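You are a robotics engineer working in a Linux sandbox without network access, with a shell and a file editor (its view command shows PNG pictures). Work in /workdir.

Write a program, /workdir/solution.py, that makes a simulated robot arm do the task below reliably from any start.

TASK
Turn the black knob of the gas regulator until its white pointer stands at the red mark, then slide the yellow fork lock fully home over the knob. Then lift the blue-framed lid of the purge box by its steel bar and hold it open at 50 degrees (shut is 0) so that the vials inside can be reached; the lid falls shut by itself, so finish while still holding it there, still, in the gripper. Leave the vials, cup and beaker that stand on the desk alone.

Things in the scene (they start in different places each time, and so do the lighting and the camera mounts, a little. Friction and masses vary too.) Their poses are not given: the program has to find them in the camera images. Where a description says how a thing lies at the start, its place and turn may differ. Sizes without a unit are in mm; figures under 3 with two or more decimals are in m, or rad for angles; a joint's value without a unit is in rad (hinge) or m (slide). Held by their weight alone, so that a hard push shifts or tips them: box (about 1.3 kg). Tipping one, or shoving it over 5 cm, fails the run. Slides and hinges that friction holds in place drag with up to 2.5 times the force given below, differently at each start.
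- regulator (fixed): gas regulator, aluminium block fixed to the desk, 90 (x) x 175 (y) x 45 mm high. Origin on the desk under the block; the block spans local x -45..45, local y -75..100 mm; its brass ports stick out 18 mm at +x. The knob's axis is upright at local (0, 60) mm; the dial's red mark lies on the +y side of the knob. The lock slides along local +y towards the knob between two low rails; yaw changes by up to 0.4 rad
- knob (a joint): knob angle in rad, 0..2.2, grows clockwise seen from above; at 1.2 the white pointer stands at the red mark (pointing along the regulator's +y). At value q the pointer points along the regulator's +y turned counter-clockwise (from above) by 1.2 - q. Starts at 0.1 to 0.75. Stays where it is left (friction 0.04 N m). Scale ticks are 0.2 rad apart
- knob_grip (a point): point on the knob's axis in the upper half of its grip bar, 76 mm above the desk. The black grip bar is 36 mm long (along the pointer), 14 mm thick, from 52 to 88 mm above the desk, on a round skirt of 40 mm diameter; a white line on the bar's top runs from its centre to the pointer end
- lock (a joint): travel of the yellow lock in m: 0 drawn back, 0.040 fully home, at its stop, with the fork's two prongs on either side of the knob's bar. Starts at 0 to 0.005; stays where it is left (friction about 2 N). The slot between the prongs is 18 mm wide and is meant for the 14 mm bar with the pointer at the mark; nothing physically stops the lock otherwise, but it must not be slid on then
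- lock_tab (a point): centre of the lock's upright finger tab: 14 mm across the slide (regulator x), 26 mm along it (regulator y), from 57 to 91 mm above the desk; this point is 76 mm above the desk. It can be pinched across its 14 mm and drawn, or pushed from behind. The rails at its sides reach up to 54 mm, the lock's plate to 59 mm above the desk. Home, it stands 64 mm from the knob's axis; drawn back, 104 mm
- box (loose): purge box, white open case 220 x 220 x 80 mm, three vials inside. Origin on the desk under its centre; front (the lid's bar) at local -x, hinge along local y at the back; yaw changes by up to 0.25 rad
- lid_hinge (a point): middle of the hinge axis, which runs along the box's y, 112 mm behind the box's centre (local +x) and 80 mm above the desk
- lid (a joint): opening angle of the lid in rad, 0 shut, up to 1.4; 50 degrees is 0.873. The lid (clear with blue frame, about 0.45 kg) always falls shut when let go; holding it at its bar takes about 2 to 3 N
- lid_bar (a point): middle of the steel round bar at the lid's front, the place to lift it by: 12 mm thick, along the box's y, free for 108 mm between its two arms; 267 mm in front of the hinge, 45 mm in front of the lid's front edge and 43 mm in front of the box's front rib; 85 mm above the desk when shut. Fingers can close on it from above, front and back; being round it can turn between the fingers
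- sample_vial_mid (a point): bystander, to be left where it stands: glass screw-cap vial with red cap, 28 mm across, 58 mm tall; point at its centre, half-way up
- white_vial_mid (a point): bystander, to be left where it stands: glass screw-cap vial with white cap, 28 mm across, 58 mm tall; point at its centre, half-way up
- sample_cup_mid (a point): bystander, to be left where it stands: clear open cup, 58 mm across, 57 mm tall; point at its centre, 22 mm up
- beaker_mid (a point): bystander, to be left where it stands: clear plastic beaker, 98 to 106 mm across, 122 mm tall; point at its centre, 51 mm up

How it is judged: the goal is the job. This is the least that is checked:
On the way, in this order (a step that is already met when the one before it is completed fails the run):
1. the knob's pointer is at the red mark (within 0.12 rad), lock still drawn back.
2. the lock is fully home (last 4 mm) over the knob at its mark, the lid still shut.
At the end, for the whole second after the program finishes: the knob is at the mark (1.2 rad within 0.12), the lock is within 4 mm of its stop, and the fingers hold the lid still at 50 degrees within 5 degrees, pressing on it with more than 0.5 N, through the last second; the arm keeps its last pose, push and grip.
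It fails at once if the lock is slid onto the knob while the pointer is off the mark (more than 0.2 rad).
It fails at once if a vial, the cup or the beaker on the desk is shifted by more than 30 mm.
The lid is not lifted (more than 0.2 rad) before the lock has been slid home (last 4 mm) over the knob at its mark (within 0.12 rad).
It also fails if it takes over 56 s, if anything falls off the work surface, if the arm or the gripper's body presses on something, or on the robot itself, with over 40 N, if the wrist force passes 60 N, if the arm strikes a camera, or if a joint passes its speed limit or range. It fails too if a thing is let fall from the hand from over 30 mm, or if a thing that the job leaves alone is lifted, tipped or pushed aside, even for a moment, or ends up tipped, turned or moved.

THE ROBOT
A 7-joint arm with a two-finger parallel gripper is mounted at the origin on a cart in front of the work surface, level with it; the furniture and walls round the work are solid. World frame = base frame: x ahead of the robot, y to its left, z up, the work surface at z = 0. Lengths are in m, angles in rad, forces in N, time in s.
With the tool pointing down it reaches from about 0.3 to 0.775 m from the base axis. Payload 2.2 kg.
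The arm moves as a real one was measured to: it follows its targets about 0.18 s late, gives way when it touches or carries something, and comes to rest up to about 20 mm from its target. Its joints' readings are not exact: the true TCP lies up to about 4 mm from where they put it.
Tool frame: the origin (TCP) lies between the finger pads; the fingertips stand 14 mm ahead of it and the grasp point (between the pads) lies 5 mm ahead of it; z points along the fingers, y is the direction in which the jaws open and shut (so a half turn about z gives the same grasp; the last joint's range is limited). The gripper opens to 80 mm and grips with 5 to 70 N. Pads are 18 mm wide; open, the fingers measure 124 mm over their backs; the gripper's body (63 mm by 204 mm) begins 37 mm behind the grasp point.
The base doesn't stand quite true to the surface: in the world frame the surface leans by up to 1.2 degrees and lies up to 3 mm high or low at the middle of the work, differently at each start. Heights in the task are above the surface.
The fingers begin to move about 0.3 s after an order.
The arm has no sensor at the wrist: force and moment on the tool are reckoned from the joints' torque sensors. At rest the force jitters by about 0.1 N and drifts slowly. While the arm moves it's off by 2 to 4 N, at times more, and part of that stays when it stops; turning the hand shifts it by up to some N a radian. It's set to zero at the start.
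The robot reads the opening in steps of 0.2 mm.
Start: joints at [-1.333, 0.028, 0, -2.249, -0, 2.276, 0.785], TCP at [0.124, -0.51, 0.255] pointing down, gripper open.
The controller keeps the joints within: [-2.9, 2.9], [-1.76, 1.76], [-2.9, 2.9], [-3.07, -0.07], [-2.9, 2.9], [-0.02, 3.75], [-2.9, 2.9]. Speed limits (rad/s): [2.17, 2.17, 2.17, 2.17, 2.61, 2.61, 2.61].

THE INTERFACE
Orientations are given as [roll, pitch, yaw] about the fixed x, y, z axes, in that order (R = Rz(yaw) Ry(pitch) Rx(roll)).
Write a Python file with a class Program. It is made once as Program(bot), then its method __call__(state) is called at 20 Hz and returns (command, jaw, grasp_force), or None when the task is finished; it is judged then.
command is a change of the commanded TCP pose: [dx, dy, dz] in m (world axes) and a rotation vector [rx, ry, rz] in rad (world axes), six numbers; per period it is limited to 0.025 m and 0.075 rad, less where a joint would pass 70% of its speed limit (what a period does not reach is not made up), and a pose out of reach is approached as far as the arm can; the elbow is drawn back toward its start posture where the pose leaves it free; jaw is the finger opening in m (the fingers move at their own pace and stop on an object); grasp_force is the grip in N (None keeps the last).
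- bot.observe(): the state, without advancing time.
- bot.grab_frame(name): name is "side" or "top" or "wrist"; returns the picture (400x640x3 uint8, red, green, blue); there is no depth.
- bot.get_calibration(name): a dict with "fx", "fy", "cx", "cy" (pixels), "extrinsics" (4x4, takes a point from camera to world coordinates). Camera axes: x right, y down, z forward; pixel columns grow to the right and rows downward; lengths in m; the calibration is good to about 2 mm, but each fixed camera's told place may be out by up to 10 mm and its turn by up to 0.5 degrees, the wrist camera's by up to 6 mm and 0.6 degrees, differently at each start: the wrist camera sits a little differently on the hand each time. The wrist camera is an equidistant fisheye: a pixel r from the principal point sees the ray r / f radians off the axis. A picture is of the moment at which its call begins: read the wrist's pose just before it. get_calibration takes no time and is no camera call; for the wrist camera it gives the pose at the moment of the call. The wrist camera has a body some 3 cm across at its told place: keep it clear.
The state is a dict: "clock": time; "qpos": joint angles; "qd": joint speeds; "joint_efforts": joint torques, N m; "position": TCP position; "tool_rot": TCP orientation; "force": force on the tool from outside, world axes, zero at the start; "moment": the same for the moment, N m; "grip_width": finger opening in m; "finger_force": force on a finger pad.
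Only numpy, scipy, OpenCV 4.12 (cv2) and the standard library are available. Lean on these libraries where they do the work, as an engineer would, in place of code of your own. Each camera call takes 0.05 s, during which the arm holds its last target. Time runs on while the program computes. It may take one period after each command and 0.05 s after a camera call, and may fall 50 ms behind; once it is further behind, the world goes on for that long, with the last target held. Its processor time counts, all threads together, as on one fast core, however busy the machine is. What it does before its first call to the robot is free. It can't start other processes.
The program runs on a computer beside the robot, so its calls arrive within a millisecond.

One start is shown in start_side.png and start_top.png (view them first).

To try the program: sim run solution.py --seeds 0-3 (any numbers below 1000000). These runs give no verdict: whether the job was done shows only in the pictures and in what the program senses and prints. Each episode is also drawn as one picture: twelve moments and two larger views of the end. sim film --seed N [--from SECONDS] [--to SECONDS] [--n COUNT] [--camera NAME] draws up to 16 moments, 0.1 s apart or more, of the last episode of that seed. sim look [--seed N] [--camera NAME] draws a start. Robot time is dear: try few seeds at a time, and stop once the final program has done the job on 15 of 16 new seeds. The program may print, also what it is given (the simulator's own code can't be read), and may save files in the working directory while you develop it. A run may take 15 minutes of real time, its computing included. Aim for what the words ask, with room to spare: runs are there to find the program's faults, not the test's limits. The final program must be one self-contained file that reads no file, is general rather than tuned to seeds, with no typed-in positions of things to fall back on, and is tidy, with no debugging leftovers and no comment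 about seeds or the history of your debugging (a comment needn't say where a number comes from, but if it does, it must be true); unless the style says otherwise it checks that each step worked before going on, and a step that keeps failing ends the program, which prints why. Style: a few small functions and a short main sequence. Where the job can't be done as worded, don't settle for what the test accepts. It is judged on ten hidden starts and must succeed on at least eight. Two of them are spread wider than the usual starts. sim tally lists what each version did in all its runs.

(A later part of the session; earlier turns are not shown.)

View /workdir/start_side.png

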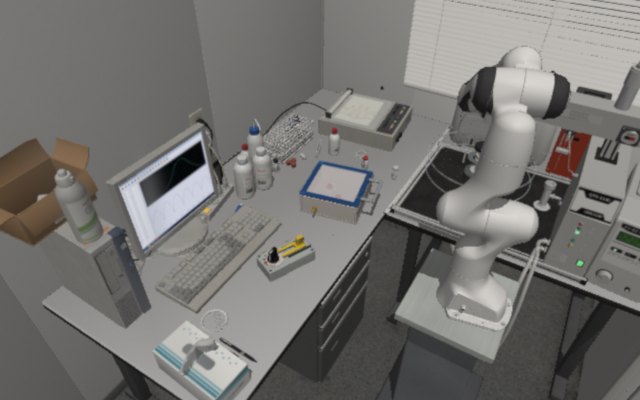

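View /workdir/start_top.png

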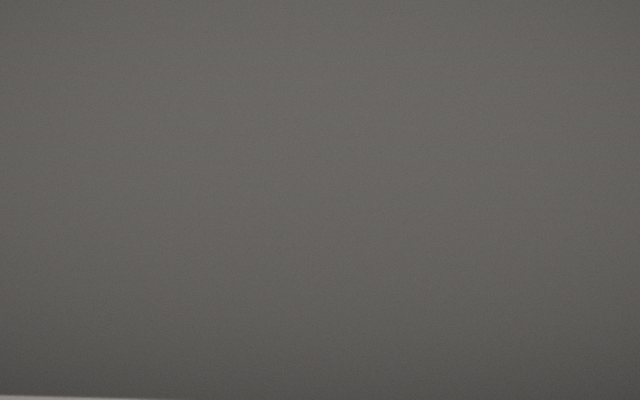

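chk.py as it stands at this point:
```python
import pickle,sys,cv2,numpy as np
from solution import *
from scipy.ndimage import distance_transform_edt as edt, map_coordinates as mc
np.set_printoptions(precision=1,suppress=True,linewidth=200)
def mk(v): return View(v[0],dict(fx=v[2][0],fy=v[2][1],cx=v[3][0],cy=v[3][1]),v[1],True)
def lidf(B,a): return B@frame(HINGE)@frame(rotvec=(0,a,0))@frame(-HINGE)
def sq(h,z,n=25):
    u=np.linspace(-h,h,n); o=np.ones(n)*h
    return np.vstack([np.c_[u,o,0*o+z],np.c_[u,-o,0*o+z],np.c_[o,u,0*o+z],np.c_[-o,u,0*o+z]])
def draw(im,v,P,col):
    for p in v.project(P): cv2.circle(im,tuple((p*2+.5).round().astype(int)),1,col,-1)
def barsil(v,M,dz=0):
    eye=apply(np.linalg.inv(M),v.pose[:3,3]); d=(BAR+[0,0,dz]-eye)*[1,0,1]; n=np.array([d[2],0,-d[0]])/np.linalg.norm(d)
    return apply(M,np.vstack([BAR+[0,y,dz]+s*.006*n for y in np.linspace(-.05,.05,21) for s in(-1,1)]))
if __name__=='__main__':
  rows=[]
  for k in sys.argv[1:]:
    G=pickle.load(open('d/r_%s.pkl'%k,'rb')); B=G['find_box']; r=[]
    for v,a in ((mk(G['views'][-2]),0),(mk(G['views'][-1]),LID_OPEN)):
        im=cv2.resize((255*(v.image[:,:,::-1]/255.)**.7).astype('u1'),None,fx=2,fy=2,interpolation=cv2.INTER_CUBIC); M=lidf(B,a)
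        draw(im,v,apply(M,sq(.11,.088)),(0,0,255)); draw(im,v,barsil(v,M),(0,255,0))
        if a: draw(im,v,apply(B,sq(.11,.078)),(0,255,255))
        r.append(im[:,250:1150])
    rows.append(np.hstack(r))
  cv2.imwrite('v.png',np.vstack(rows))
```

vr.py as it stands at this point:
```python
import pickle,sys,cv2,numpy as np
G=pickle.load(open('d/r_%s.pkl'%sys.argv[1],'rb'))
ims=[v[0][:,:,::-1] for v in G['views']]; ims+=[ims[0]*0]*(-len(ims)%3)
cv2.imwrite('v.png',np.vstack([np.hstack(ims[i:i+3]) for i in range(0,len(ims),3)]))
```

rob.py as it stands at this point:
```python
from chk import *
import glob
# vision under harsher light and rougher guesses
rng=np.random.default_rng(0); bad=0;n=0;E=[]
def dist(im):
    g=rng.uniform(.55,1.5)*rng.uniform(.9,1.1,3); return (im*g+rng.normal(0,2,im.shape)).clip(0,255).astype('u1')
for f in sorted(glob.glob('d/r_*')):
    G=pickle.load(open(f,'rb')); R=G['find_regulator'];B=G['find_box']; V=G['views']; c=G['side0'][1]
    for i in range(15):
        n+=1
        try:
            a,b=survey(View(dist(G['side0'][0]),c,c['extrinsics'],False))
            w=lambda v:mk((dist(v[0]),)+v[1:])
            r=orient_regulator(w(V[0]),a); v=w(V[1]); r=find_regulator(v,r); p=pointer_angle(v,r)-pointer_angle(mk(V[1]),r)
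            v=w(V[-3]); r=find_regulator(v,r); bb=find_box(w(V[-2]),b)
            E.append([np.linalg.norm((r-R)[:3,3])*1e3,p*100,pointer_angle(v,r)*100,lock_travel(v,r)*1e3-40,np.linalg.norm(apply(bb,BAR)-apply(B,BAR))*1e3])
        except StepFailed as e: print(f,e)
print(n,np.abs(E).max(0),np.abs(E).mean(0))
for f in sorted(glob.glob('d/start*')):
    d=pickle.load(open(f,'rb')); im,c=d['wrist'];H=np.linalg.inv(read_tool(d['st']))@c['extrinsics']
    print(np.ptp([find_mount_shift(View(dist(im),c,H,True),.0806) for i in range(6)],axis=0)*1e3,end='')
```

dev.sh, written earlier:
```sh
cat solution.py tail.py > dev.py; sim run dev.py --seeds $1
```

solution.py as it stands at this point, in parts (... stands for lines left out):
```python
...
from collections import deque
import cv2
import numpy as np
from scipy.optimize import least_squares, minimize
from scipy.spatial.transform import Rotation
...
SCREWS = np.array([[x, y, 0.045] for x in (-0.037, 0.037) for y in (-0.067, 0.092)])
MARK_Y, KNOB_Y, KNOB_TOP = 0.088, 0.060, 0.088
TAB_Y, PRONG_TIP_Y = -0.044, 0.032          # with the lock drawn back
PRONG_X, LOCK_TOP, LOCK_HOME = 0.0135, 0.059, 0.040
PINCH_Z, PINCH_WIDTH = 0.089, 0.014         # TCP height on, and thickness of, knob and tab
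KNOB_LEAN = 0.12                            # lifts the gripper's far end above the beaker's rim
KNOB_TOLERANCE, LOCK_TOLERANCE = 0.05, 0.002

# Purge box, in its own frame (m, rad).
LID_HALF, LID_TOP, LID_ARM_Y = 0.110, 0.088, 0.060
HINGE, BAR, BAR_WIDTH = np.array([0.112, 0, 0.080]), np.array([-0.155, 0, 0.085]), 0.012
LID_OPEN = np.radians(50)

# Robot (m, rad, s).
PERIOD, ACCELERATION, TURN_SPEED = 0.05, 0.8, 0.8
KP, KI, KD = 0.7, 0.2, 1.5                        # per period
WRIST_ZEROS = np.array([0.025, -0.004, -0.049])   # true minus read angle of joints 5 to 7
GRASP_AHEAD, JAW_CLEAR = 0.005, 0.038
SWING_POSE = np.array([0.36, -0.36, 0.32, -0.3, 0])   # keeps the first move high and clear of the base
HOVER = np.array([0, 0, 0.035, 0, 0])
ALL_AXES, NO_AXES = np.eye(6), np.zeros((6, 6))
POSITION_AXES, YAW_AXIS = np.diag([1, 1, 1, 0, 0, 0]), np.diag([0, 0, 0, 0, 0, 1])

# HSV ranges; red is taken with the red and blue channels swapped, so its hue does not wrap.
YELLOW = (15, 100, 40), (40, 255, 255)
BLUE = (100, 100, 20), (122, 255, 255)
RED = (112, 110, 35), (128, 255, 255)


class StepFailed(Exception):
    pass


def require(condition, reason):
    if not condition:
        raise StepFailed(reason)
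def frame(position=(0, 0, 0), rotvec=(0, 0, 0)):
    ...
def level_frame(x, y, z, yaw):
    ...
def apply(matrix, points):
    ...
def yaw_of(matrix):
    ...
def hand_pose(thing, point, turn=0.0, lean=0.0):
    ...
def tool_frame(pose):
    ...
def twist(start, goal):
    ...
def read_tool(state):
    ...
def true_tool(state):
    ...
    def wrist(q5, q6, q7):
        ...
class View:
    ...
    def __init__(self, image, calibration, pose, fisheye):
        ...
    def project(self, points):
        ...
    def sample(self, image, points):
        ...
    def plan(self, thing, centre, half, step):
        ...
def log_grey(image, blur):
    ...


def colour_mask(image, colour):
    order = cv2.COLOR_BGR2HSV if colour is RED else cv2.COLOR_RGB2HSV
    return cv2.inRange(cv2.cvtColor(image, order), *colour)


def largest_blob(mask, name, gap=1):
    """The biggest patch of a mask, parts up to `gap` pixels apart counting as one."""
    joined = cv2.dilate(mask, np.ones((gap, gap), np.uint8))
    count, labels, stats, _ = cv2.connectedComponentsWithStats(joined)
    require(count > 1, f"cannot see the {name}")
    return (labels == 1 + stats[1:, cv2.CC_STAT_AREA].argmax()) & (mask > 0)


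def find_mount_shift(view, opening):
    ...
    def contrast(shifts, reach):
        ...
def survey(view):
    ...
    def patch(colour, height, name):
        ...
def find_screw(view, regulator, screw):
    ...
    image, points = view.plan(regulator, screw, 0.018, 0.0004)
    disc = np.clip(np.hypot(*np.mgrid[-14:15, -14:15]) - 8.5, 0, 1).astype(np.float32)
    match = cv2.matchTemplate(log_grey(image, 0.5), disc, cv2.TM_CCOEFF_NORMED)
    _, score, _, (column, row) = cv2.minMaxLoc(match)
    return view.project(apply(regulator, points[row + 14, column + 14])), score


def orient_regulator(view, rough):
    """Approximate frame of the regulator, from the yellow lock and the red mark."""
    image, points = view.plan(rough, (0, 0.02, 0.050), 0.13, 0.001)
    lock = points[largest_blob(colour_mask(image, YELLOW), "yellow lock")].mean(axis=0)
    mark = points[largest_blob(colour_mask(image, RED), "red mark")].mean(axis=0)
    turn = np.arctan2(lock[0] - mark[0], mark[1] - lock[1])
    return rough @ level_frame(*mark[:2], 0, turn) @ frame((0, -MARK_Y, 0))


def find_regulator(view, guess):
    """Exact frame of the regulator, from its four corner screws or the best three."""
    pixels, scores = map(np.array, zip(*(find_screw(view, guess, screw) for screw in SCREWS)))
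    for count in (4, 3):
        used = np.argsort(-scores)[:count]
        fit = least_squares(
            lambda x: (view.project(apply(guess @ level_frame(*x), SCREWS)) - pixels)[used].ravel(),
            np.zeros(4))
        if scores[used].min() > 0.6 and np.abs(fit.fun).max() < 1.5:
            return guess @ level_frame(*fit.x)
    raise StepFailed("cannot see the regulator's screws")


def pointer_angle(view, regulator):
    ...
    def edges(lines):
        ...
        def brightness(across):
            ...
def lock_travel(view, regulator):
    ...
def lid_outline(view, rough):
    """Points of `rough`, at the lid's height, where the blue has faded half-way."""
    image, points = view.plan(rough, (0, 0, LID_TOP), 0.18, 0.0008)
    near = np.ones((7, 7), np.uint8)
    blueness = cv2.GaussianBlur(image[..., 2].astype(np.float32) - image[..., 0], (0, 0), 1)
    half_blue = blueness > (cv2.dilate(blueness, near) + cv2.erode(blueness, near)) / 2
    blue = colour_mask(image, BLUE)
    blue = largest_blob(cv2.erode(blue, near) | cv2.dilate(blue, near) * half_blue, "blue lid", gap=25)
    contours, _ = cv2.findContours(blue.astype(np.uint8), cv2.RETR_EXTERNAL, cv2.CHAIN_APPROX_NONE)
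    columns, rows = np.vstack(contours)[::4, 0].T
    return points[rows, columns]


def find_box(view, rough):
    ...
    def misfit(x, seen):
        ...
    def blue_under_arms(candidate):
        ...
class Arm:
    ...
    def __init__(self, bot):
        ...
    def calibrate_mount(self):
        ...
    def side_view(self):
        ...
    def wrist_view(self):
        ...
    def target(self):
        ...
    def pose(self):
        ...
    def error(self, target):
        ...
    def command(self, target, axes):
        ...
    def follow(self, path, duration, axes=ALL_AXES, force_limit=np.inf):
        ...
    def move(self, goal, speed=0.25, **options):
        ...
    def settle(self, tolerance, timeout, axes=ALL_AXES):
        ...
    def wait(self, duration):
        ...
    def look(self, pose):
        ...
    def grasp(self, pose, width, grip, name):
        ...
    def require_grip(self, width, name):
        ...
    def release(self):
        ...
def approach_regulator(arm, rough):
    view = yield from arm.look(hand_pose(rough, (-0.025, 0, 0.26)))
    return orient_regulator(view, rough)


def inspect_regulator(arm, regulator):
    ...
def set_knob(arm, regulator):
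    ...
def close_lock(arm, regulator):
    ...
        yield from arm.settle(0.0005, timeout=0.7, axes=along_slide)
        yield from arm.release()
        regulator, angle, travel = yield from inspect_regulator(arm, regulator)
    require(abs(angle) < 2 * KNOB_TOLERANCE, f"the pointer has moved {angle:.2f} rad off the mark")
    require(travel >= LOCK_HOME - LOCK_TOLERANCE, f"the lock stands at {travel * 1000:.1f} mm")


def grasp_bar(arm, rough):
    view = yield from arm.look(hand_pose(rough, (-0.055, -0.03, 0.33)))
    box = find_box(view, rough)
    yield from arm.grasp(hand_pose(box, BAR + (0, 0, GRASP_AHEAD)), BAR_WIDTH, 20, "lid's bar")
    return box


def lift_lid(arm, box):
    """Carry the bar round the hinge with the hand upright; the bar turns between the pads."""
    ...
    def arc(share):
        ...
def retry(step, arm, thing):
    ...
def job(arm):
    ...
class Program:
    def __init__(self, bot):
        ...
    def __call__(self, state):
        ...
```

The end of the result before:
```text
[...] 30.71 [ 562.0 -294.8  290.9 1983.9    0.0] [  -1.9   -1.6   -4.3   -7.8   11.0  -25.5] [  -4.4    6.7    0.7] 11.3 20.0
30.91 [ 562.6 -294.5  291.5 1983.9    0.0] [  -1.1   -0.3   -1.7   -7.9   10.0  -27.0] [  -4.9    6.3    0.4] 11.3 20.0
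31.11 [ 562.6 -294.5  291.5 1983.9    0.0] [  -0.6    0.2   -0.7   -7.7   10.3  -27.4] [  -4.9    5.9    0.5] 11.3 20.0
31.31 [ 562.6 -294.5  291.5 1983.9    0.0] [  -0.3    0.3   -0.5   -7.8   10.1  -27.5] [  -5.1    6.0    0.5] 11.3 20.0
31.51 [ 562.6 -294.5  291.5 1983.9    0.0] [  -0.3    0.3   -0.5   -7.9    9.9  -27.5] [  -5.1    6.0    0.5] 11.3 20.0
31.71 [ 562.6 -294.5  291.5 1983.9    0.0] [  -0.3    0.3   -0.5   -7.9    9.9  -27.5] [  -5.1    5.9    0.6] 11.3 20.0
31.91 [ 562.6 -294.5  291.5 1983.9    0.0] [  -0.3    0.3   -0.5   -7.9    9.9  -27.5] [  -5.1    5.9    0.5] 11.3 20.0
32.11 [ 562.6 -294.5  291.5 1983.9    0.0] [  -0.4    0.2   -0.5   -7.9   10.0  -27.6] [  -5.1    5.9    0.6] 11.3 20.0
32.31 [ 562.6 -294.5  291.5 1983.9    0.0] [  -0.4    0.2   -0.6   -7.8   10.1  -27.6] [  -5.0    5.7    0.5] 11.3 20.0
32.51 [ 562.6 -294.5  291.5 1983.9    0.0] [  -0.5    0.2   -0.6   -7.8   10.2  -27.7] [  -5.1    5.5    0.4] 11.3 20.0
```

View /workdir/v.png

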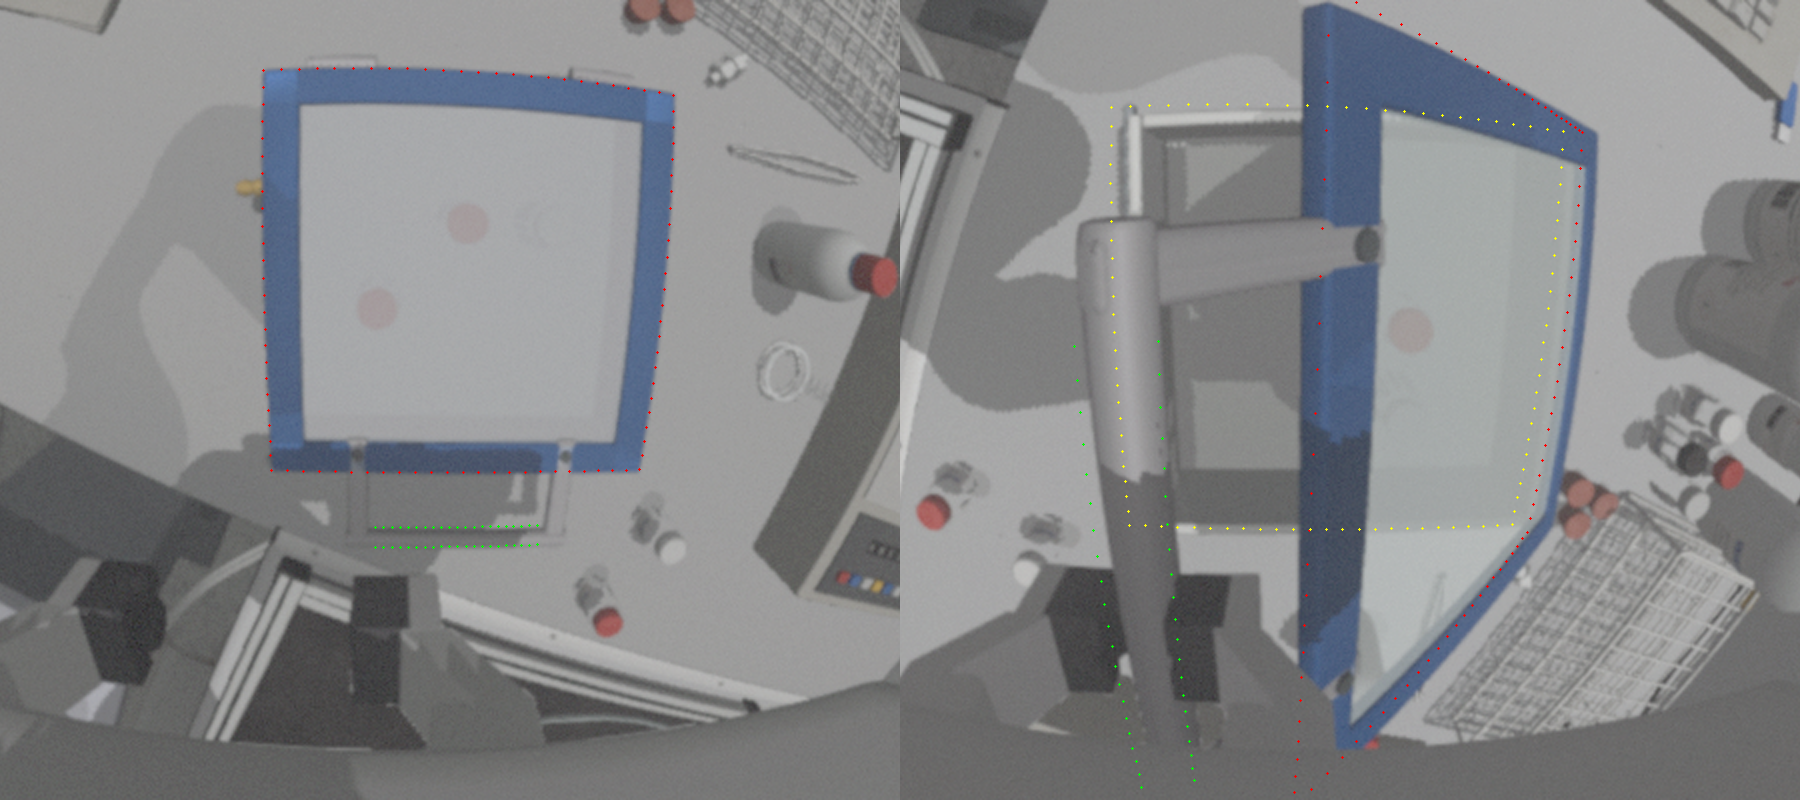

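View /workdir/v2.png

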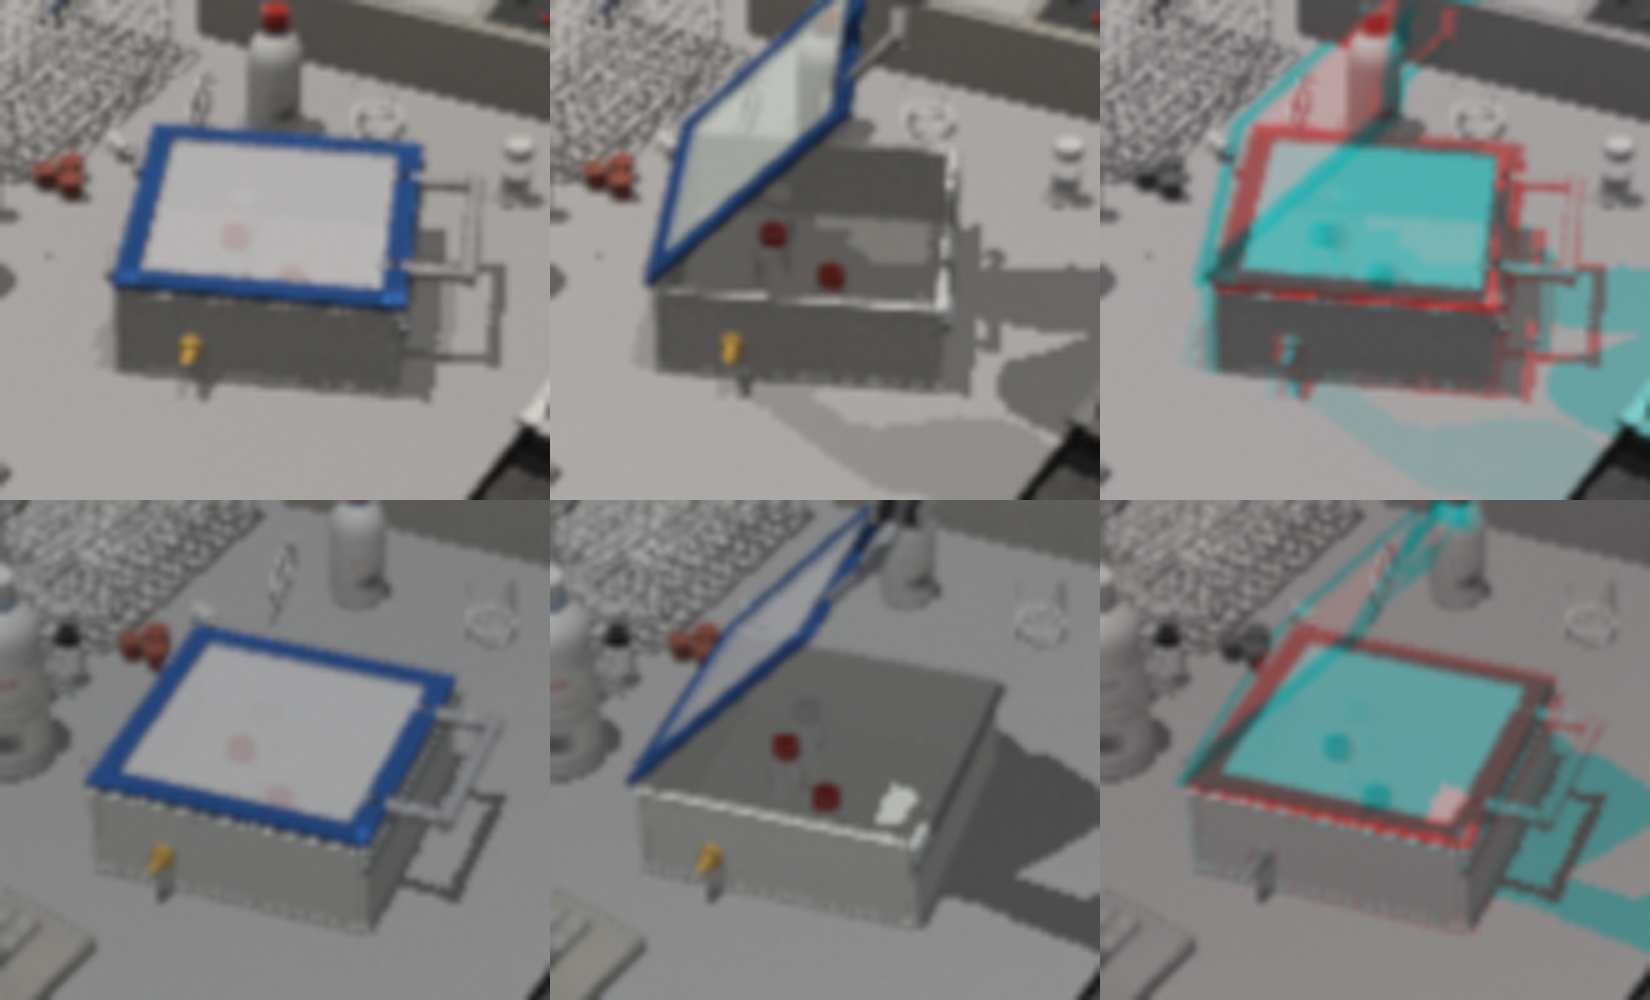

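```bash
cd /workdir; python3 - <<'E'
s=open('solution.py').read()
def rep(a,b):
    global s
    assert s.count(a)==1,(a,s.count(a)); s=s.replace(a,b)
rep('''def grasp_bar(arm, rough):
    view = yield from arm.look(hand_pose(rough, (-0.055, -0.03, 0.33)))
    box = find_box(view, rough)
    yield from arm.grasp(hand_pose(box, BAR + (0, 0, GRASP_AHEAD)), BAR_WIDTH''','''def grasp_bar(arm, box):
    for _ in range(2):   # the second look is centred on the lid and square to its front
        view = yield from arm.look(hand_pose(box, (-0.055, -0.03, 0.33)))
        box = find_box(view, level_frame(*box[:2, 3], 0, yaw_of(box)))
    yield from arm.grasp(hand_pose(box, BAR + (0, 0, BAR_DEPTH)), BAR_WIDTH''')
rep("GRASP_AHEAD, JAW_CLEAR = 0.005, 0.038\n","JAW_CLEAR = 0.038                                 # opening that passes between bar and lid\n")
rep("LID_OPEN = np.radians(50)\n","BAR_DEPTH = 0.003                           # how far below the TCP the bar is gripped\nLID_OPEN = np.radians(50)\n")
open('solution.py','w').write(s)
E
sed -i 's/\[0,0,.005\]/[0,0,.003]/; s/G\[.views.\]\[-3\]/G["views"][-4]/' chk3.py; rm d/r_*; sh dev.sh 100 | grep -v -e find_regulator -e drawn; python3 chk3.py; python3 chk.py -0.0949
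```

View /workdir/v.png

```text
seed 100: ran (35.25 s)
  peaks (forces smoothed over 0.04 s; joint_speed as a share of its limit): {'wrist_N': 8.78, 'joint_speed': 0.5}
  printed:
    0.00 find_mount_shift [0.0035 0.     0.001 ]
    5.20 pointer_angle 0.9528
    5.20 lock_travel 0.0013
    12.45 pointer_angle 0.004
    12.45 lock_travel 0.0013
    12.75 pointer_angle 0.0027
    12.75 lock_travel 0.0013
    20.05 pointer_angle -0.0021
    20.05 lock_travel 0.0398
    22.35 find_box [ 0.6067 -0.2702 -0.0023  0.4142  0.0215 -0.0111]
    24.50 find_box [ 0.6086 -0.2686 -0.0024  0.4192  0.0097 -0.0206]
    end 33.85 key -0.0949 w 0.011349999999999999 qd 0.002401541079469709
1 run
-0.0949 shift 2 lid(vis) 49.1 lid(arm) 50.4 | body end z 128.1 | last s move 0.24 mm, pad 20 N
```

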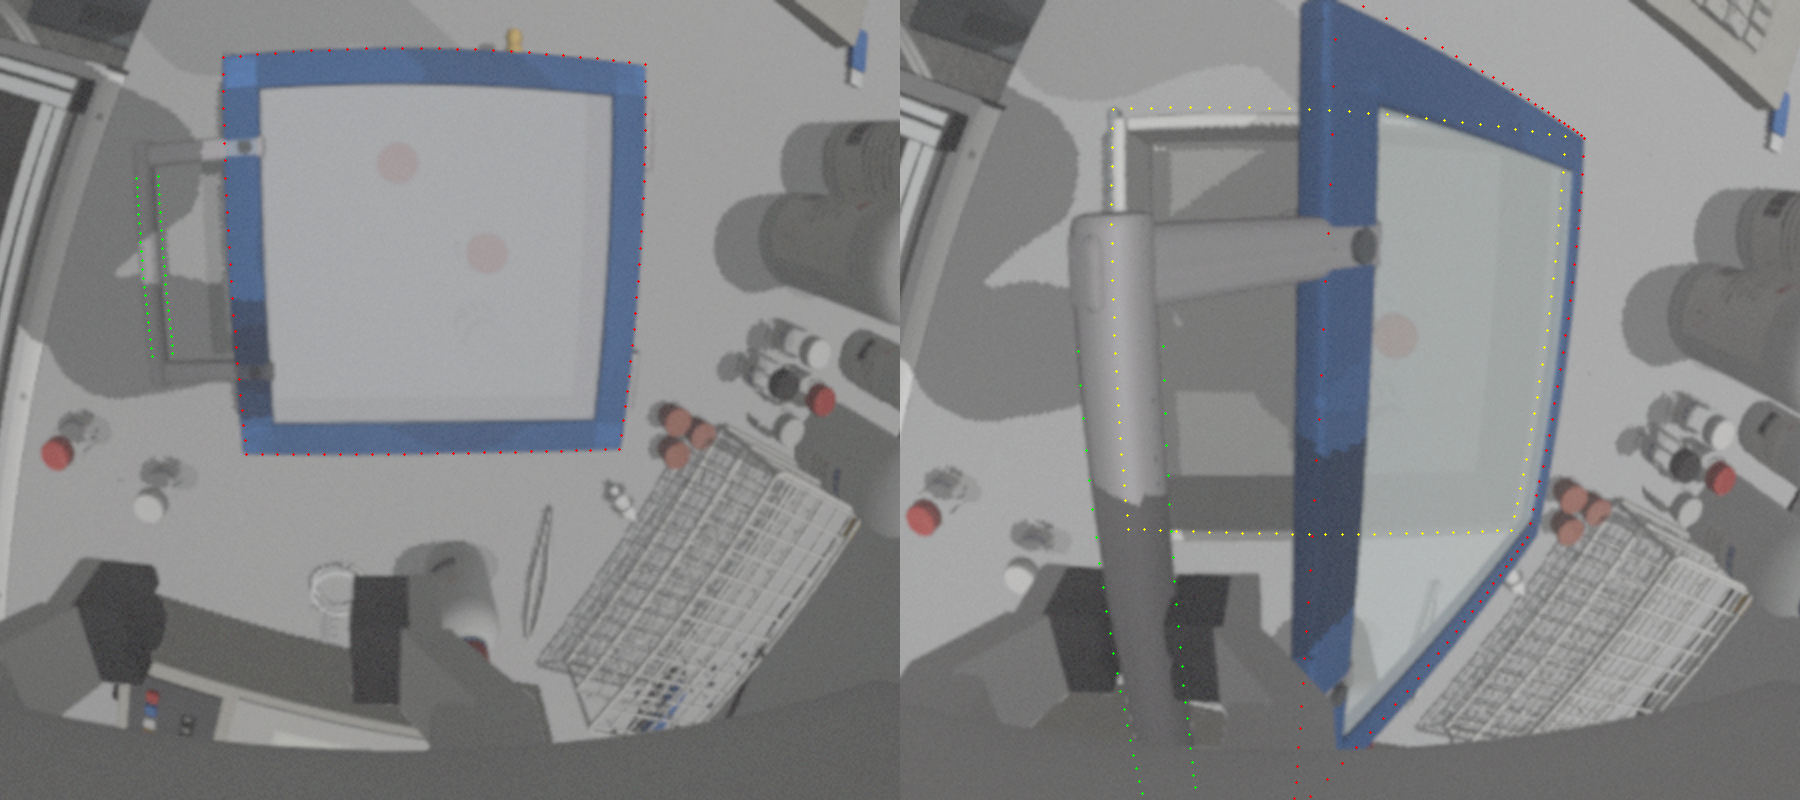

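```bash
cd /workdir; rm d/r_*; md5sum solution.py; sh dev.sh 2000-2007 > a.log; grep -v -e find_regulator -e drawn -e printed a.log | awk '/^seed/{printf "\n%s ",$0;next}/peaks/{sub(/.*\{/,"{");printf "%s\n   ",$0;next}/pointer|lock_tr/{printf "%s ",$3;next}/mount/{next}{printf "\n%s",$0}'; echo; python3 chk3.py
```

View /workdir/v.png

```text
2968830d480dac0a355c134dbcf1cd0f  solution.py

seed 2000: ran (10.62 s, 0.07 s of it while the program computed) {'wrist_N': 1.33, 'joint_speed': 0.32}
   
    Trying again: cannot see the regulator's screws
    Trying again: cannot see the regulator's screws
    Stopped: cannot see the regulator's screws
    end 9.1667 key -0.0806 w 0.037909 qd 0.04765965617109255
seed 2001: ran (32.47 s, 0.07 s of it while the program computed) {'wrist_N': 11.89, 'joint_speed': 0.45}
   0.5159 0.005 0.0009 0.0048 0.0045 0.005 -0.0079 0.0403 
    21.07 find_box [ 0.5724 -0.229  -0.0013 -0.1687 -0.0023  0.0081]
    21.67 find_box [ 0.5729 -0.2288 -0.002  -0.1676 -0.0036  0.0058]
    end 31.0667 key -0.1111 w 0.011349999999999999 qd 0.0015433667651953782
seed 2002: ran (33.47 s, 0.12 s of it while the program computed) {'wrist_N': 11.29, 'joint_speed': 0.42}
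   0.6459 0.0025 -0.0004 0.0023 -0.0071 0.0023 -0.0021 0.0398 
    21.92 find_box [ 0.6062 -0.2171 -0.0012 -0.1778  0.0042 -0.0013]
    22.62 find_box [ 0.6064 -0.2168 -0.0012 -0.1762  0.0017 -0.009 ]
    end 32.0667 key -0.0843 w 0.011349999999999999 qd 0.0030114030776637346
seed 2003: ran (34.62 s, 0.07 s of it while the program computed) {'wrist_N': 9.44, 'joint_speed': 0.51}
   0.9228 0.0038 -0.002 0.0038 0.0023 0.0038 0.0174 0.0398 
    21.47 find_box [ 0.5873 -0.1337 -0.0039  0.6163  0.0118 -0.0051]
    23.67 find_box [ 0.5887 -0.135  -0.004   0.6179 -0.0023 -0.0053]
    end 33.2167 key -0.1176 w 0.011349999999999999 qd 0.006389441303435724
seed 2004: ran (33.92 s, 0.12 s of it while the program computed) {'wrist_N': 8.19, 'joint_speed': 0.47}
   0.9783 0.0023 -0.0048 0.0023 0.0003 0.0023 -0.017 0.0403 
    22.52 find_box [ 0.5411 -0.2823 -0.0008 -0.0663 -0.0006 -0.0132]
    23.12 find_box [ 0.5413 -0.2824 -0.0012 -0.0659 -0.0028 -0.0146]
    end 32.5167 key -0.0979 w 0.011349999999999999 qd 0.0010514659938684074
seed 2005: ran (33.65 s, 0.05 s of it while the program computed) {'wrist_N': 13.67, 'joint_speed': 0.45}
   0.7688 0.0015 -0.003 0.0015 0.0038 0.0015 0.0043 0.0395 
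    22.10 find_box [ 0.5557 -0.156  -0.0041  0.2033 -0.022  -0.0374]
    22.80 find_box [ 0.5561 -0.1564 -0.004   0.2031 -0.0217 -0.0339]
    end 32.25 key -0.1236 w 0.011349999999999999 qd 0.0018671962415736476
seed 2006: ran (33.1 s) {'wrist_N': 10.98, 'joint_speed': 0.5}
   0.8707 0.003 0.0022 0.003 -0.0115 0.003 -0.0078 0.0403 
    21.75 find_box [ 0.6012 -0.1227 -0.0048 -0.1695 -0.0103 -0.0084]
    22.20 find_box [ 0.601  -0.1229 -0.005  -0.171  -0.0083 -0.001 ]
    end 31.7 key -0.1108 w 0.011349999999999999 qd 0.0036046181128551865
seed 2007: ran (33.11 s, 0.06 s of it while the program computed) {'wrist_N': 12.24, 'joint_speed': 0.51}
   0.9554 0.0015 0.0186 0.0013 0.0029 0.0013 0.003 0.04 
    21.71 find_box [ 0.5387 -0.1611 -0.0031  0.3958 -0.0128 -0.0301]
    22.21 find_box [ 0.5385 -0.161  -0.0029  0.3966 -0.0106 -0.0303]
    end 31.7083 key -0.0863 w 0.011349999999999999 qd 0.0019507348111540463
8 run
-0.0806 no box
-0.0843 shift 0 lid(vis) 49.7 lid(arm) 50.6 | body end z 130.7 | last s move 0.02 mm, pad 20 N
-0.1176 shift 3 lid(vis) 49.1 lid(arm) 50.5 | body end z 128.1 | last s move 0.36 mm, pad 20 N
-0.1111 shift 2 lid(vis) 49.1 lid(arm) 50.6 | body end z 128.5 | last s move 0.01 mm, pad 20 N
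-0.0979 shift -1 lid(vis) 49.7 lid(arm) 50.5 | body end z 129.4 | last s move 0.03 mm, pad 20 N
-0.1108 shift 3 lid(vis) 49.1 lid(arm) 50.4 | body end z 129.2 | last s move 0.01 mm, pad 20 N
-0.0863 shift 1 lid(vis) 49.4 lid(arm) 50.5 | body end z 128.7 | last s move 0.28 mm, pad 20 N
-0.1236 shift -1 lid(vis) 49.7 lid(arm) 50.6 | body end z 129.7 | last s move 0.01 mm, pad 20 N
```

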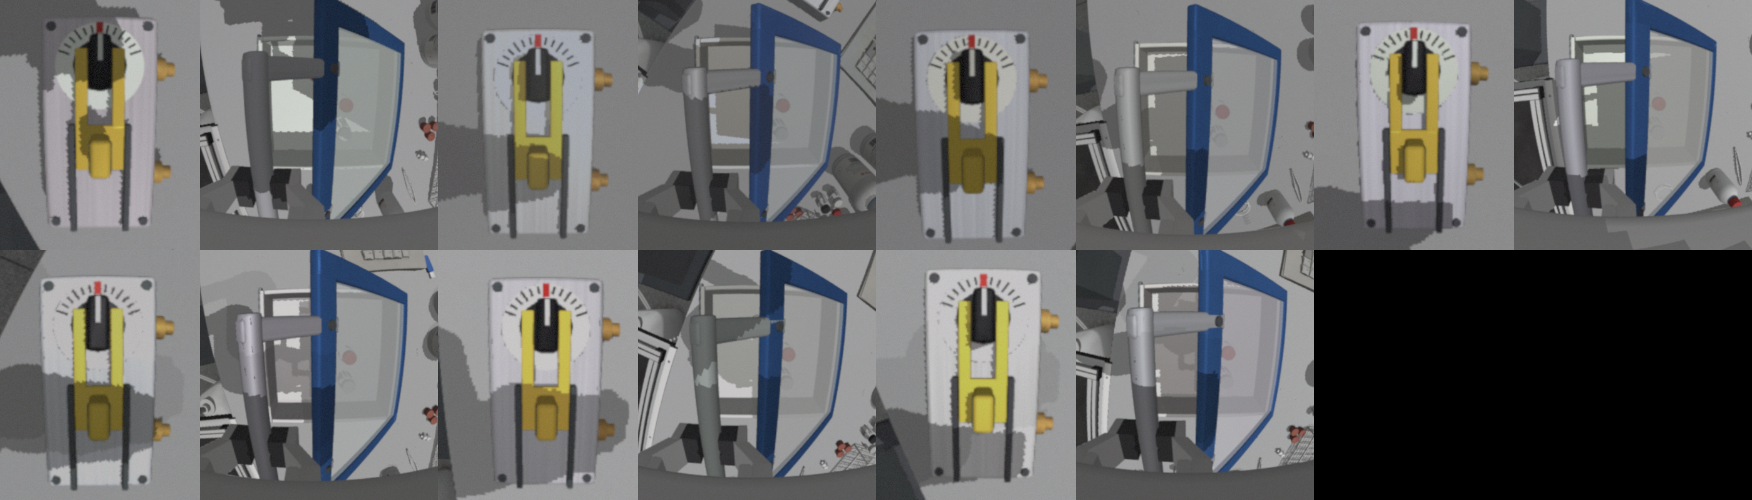

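```bash
cd /workdir; python3 vr.py -0.0806; cat > sc.py <<'E'
from chk import *
import glob
for f in sorted(glob.glob('d/r_*')):
    G=pickle.load(open(f,'rb')); v=mk(G['views'][1]); c=G['side0'][1]
    a,b=survey(View(G['side0'][0],c,c['extrinsics'],False)); g=orient_regulator(mk(G['views'][0]),a)
    R=G.get('find_regulator',g)
    print(f,a[:2,3]*1e3,g[:2,3]*1e3,'%.2f'%yaw_of(g),(apply(g,SCREWS)-apply(R,SCREWS))[:,:2].ravel()*1e3,[round(find_screw(v,g,s)[1],2) for s in SCREWS])
E
python3 sc.py
```

View /workdir/v.png

```text
d/r_-0.0806.pkl [488.8 251.5] [510.4 263.1] -0.18 [0. 0. 0. 0. 0. 0. 0. 0.] [0.68, 0.93, 0.39, 0.91]
d/r_-0.0843.pkl [472.8 205.9] [475.5 232.9] -0.42 [ 1.7 -1.2  0.  -0.5  2.  -0.5  0.4  0.3] [0.89, 0.95, 0.91, 0.92]
d/r_-0.0863.pkl [462.6 107.8] [467.5 143. ] -0.03 [0.8 0.4 0.4 0.4 0.8 0.6 0.4 0.6] [0.93, 0.93, 0.91, 0.93]
d/r_-0.0979.pkl [503.5 239.3] [506.3 257.9] -0.09 [ 0.9  0.3 -0.2  0.4  1.   0.8 -0.1  0.9] [0.92, 0.93, 0.86, 0.91]
d/r_-0.1108.pkl [485. 222.] [472.1 241. ] 0.49 [-2.5 -0.7  0.3  0.9 -1.8 -2.   1.  -0.5] [0.91, 0.94, 0.93, 0.95]
d/r_-0.1111.pkl [514.6 137.8] [513.3 143.8] 0.48 [-1.4 -0.   0.7  1.  -0.9 -1.   1.2  0.1] [0.93, 0.94, 0.93, 0.94]
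d/r_-0.1176.pkl [541.6 112.9] [535.8 131.5] 0.10 [-0.8 -0.3  0.4 -0.1 -0.7 -0.8  0.4 -0.7] [0.92, 0.93, 0.92, 0.93]
d/r_-0.1236.pkl [444.3 267.2] [465.8 292. ] -0.32 [2.3 0.2 0.2 0.9 2.6 1.2 0.5 1.9] [0.93, 0.93, 0.86, 0.93]
```

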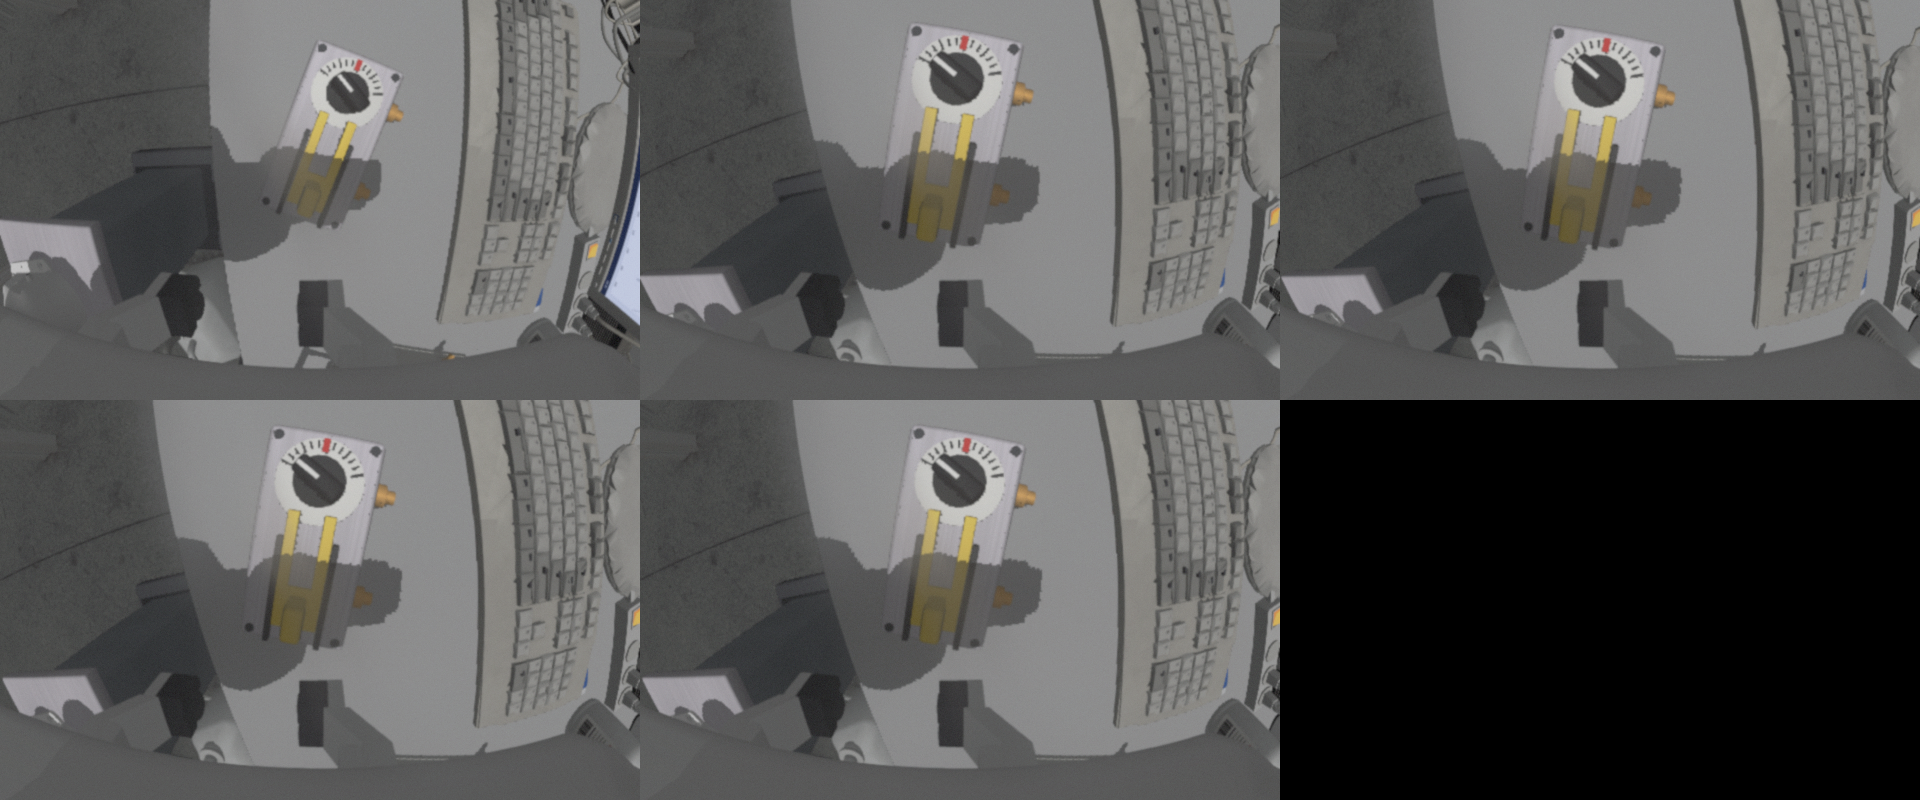

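```bash
cd /workdir; python3 - <<'E'
s=open('solution.py').read()
def rep(a,b):
    global s
    assert s.count(a)==1,(a,s.count(a)); s=s.replace(a,b)
a=s.index("# HSV ranges"); b=s.index("class StepFailed")
s=s[:a]+'''# Middle and half-width of each hue, on OpenCV's scale of 180.
YELLOW, BLUE, RED = (27, 13), (111, 11), (0, 8)


'''+s[b:]
a=s.index("    order = cv2.COLOR_BGR2HSV"); b=s.index("def largest_blob")
s=s[:a]+'''    """Pixels of a hue. They are judged by chroma, which glare dilutes less than saturation."""
    hue, saturation, value = cv2.split(cv2.cvtColor(image, cv2.COLOR_RGB2HSV).astype(np.float32))
    middle, half_width = colour
    right_hue = np.abs((hue - middle + 90) % 180 - 90) <= half_width
    return (right_hue & (saturation * value / 255 > 18 + 0.1 * value)).astype(np.uint8)


'''+s[b:]
a=s.index("def orient_regulator"); b=s.index("def find_regulator")
s=s[:a]+'''def orient_regulator(view, rough):
    """Approximate frame of the regulator: the turn about its red mark at which the screws match."""
    image, points = view.plan(rough, (0, 0.04, 0.045), (0.12, 0.10), 0.001)
    mark = points[largest_blob(colour_mask(image, RED), "red mark")].mean(axis=0)
    guesses = [rough @ level_frame(*mark[:2], 0, turn) @ frame((0, -MARK_Y, 0))
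               for turn in np.linspace(-1, 1, 21)]
    return max(guesses, key=lambda guess: sum(find_screw(view, guess, screw)[1] for screw in SCREWS))


'''+s[b:]
rep("    return orient_regulator(view, rough)","    return find_regulator(view, orient_regulator(view, rough))")
rep("blue = largest_blob(cv2.erode(blue, near) | cv2.dilate(blue, near) * half_blue,","blue = largest_blob(cv2.erode(blue, near) | (cv2.dilate(blue, near) & half_blue),")
open('solution.py','w').write(s)
E
cat > rob.py <<'E'
from chk import *
import glob,time,collections
rng=np.random.default_rng(0); E=[];n=0;C=collections.Counter()
Y,X=np.mgrid[:400,:640]
def dist(im,i):
    if i==0: return im
    g=rng.uniform(.65,1.35)*rng.uniform(.93,1.07,3); c=rng.uniform((220,40),(420,240)); gl=rng.uniform(0,60)*np.exp(-((X-c[0])**2+(Y-c[1])**2)/2/rng.uniform(30,90)**2)
    return (im*g+gl[...,None]+rng.normal(0,1.5,im.shape)).clip(0,255).astype('u1')
for f in sorted(glob.glob('d/r_*')):
    G=pickle.load(open(f,'rb')); V=G['views']; c=G['side0'][1]
    for i in range(14):
        n+=1; st='survey'
        try:
            a,b=survey(View(dist(G['side0'][0],i),c,c['extrinsics'],False))
            w=lambda v:mk((dist(v[0],i),)+v[1:])
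            st='first';v=w(V[0]); t=time.process_time(); r=find_regulator(v,orient_regulator(v,a)); t=time.process_time()-t
            st='second';v=w(V[1]); r=find_regulator(v,r); p=pointer_angle(v,r); l=lock_travel(v,r)
            if i==0: R,P,L,A,B0=r,p,l,a,b; print(f,'%.3f %.4f t=%.2f'%(p,l,t))
            e=[np.linalg.norm((r-R)[:3,3])*1e3,(p-P)*100,(l-L)*1e3,np.linalg.norm(a-A)*1e3,np.linalg.norm((b-B0)[:3,3])*1e3,0,0,0]
            if 'find_box' in G:
                st='last';v=w(V[-4]); r=find_regulator(v,r); bb=find_box(w(V[-3]),b); bb=find_box(w(V[-2]),level_frame(*bb[:2,3],0,yaw_of(bb)))
                e[5:]=pointer_angle(v,r)*100,lock_travel(v,r)*1e3-40,np.linalg.norm(apply(bb,BAR)-apply(G['find_box'],BAR))*1e3
            E.append(e)
        except StepFailed as e: print(f,i,st,e)
print(n,np.abs(E).max(0),np.abs(E).mean(0))
E
python3 rob.py; python3 - <<'E'
import sys; sys.argv=['x']
from chk import *
import glob
T=[]
for f in sorted(glob.glob('d/r_*')):
    G=pickle.load(open(f,'rb')); c=G['side0'][1]; r=[]
    for v in (View(G['side0'][0],c,c['extrinsics'],False),mk(G['views'][0]),mk(G['views'][-2])):
        im=v.image//2
        for col,k in ((YELLOW,(255,255,0)),(BLUE,(0,80,255)),(RED,(255,0,0))): im[colour_mask(v.image,col)>0]=k
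        r.append(im[:,:,::-1])
    T.append(np.hstack(r))
cv2.imwrite('v.png',np.vstack(T[:4]))
E
```

View /workdir/v.png

```text
d/r_-0.0806.pkl 1.030 0.0045 t=0.08
d/r_-0.0843.pkl 0.654 0.0028 t=0.08
d/r_-0.0863.pkl 0.957 0.0020 t=0.08
d/r_-0.0979.pkl 0.970 0.0025 t=0.07
d/r_-0.1108.pkl 0.857 0.0033 t=0.08
d/r_-0.1111.pkl 0.511 0.0053 t=0.08
d/r_-0.1176.pkl 0.919 0.0043 t=0.07
d/r_-0.1236.pkl 0.768 0.0018 t=0.08
112 [0.5 2.4 0.3 9.2 1.3 2.8 0.8 1.8] [0.2 0.5 0.1 0.7 0.4 0.7 0.3 0.4]
```

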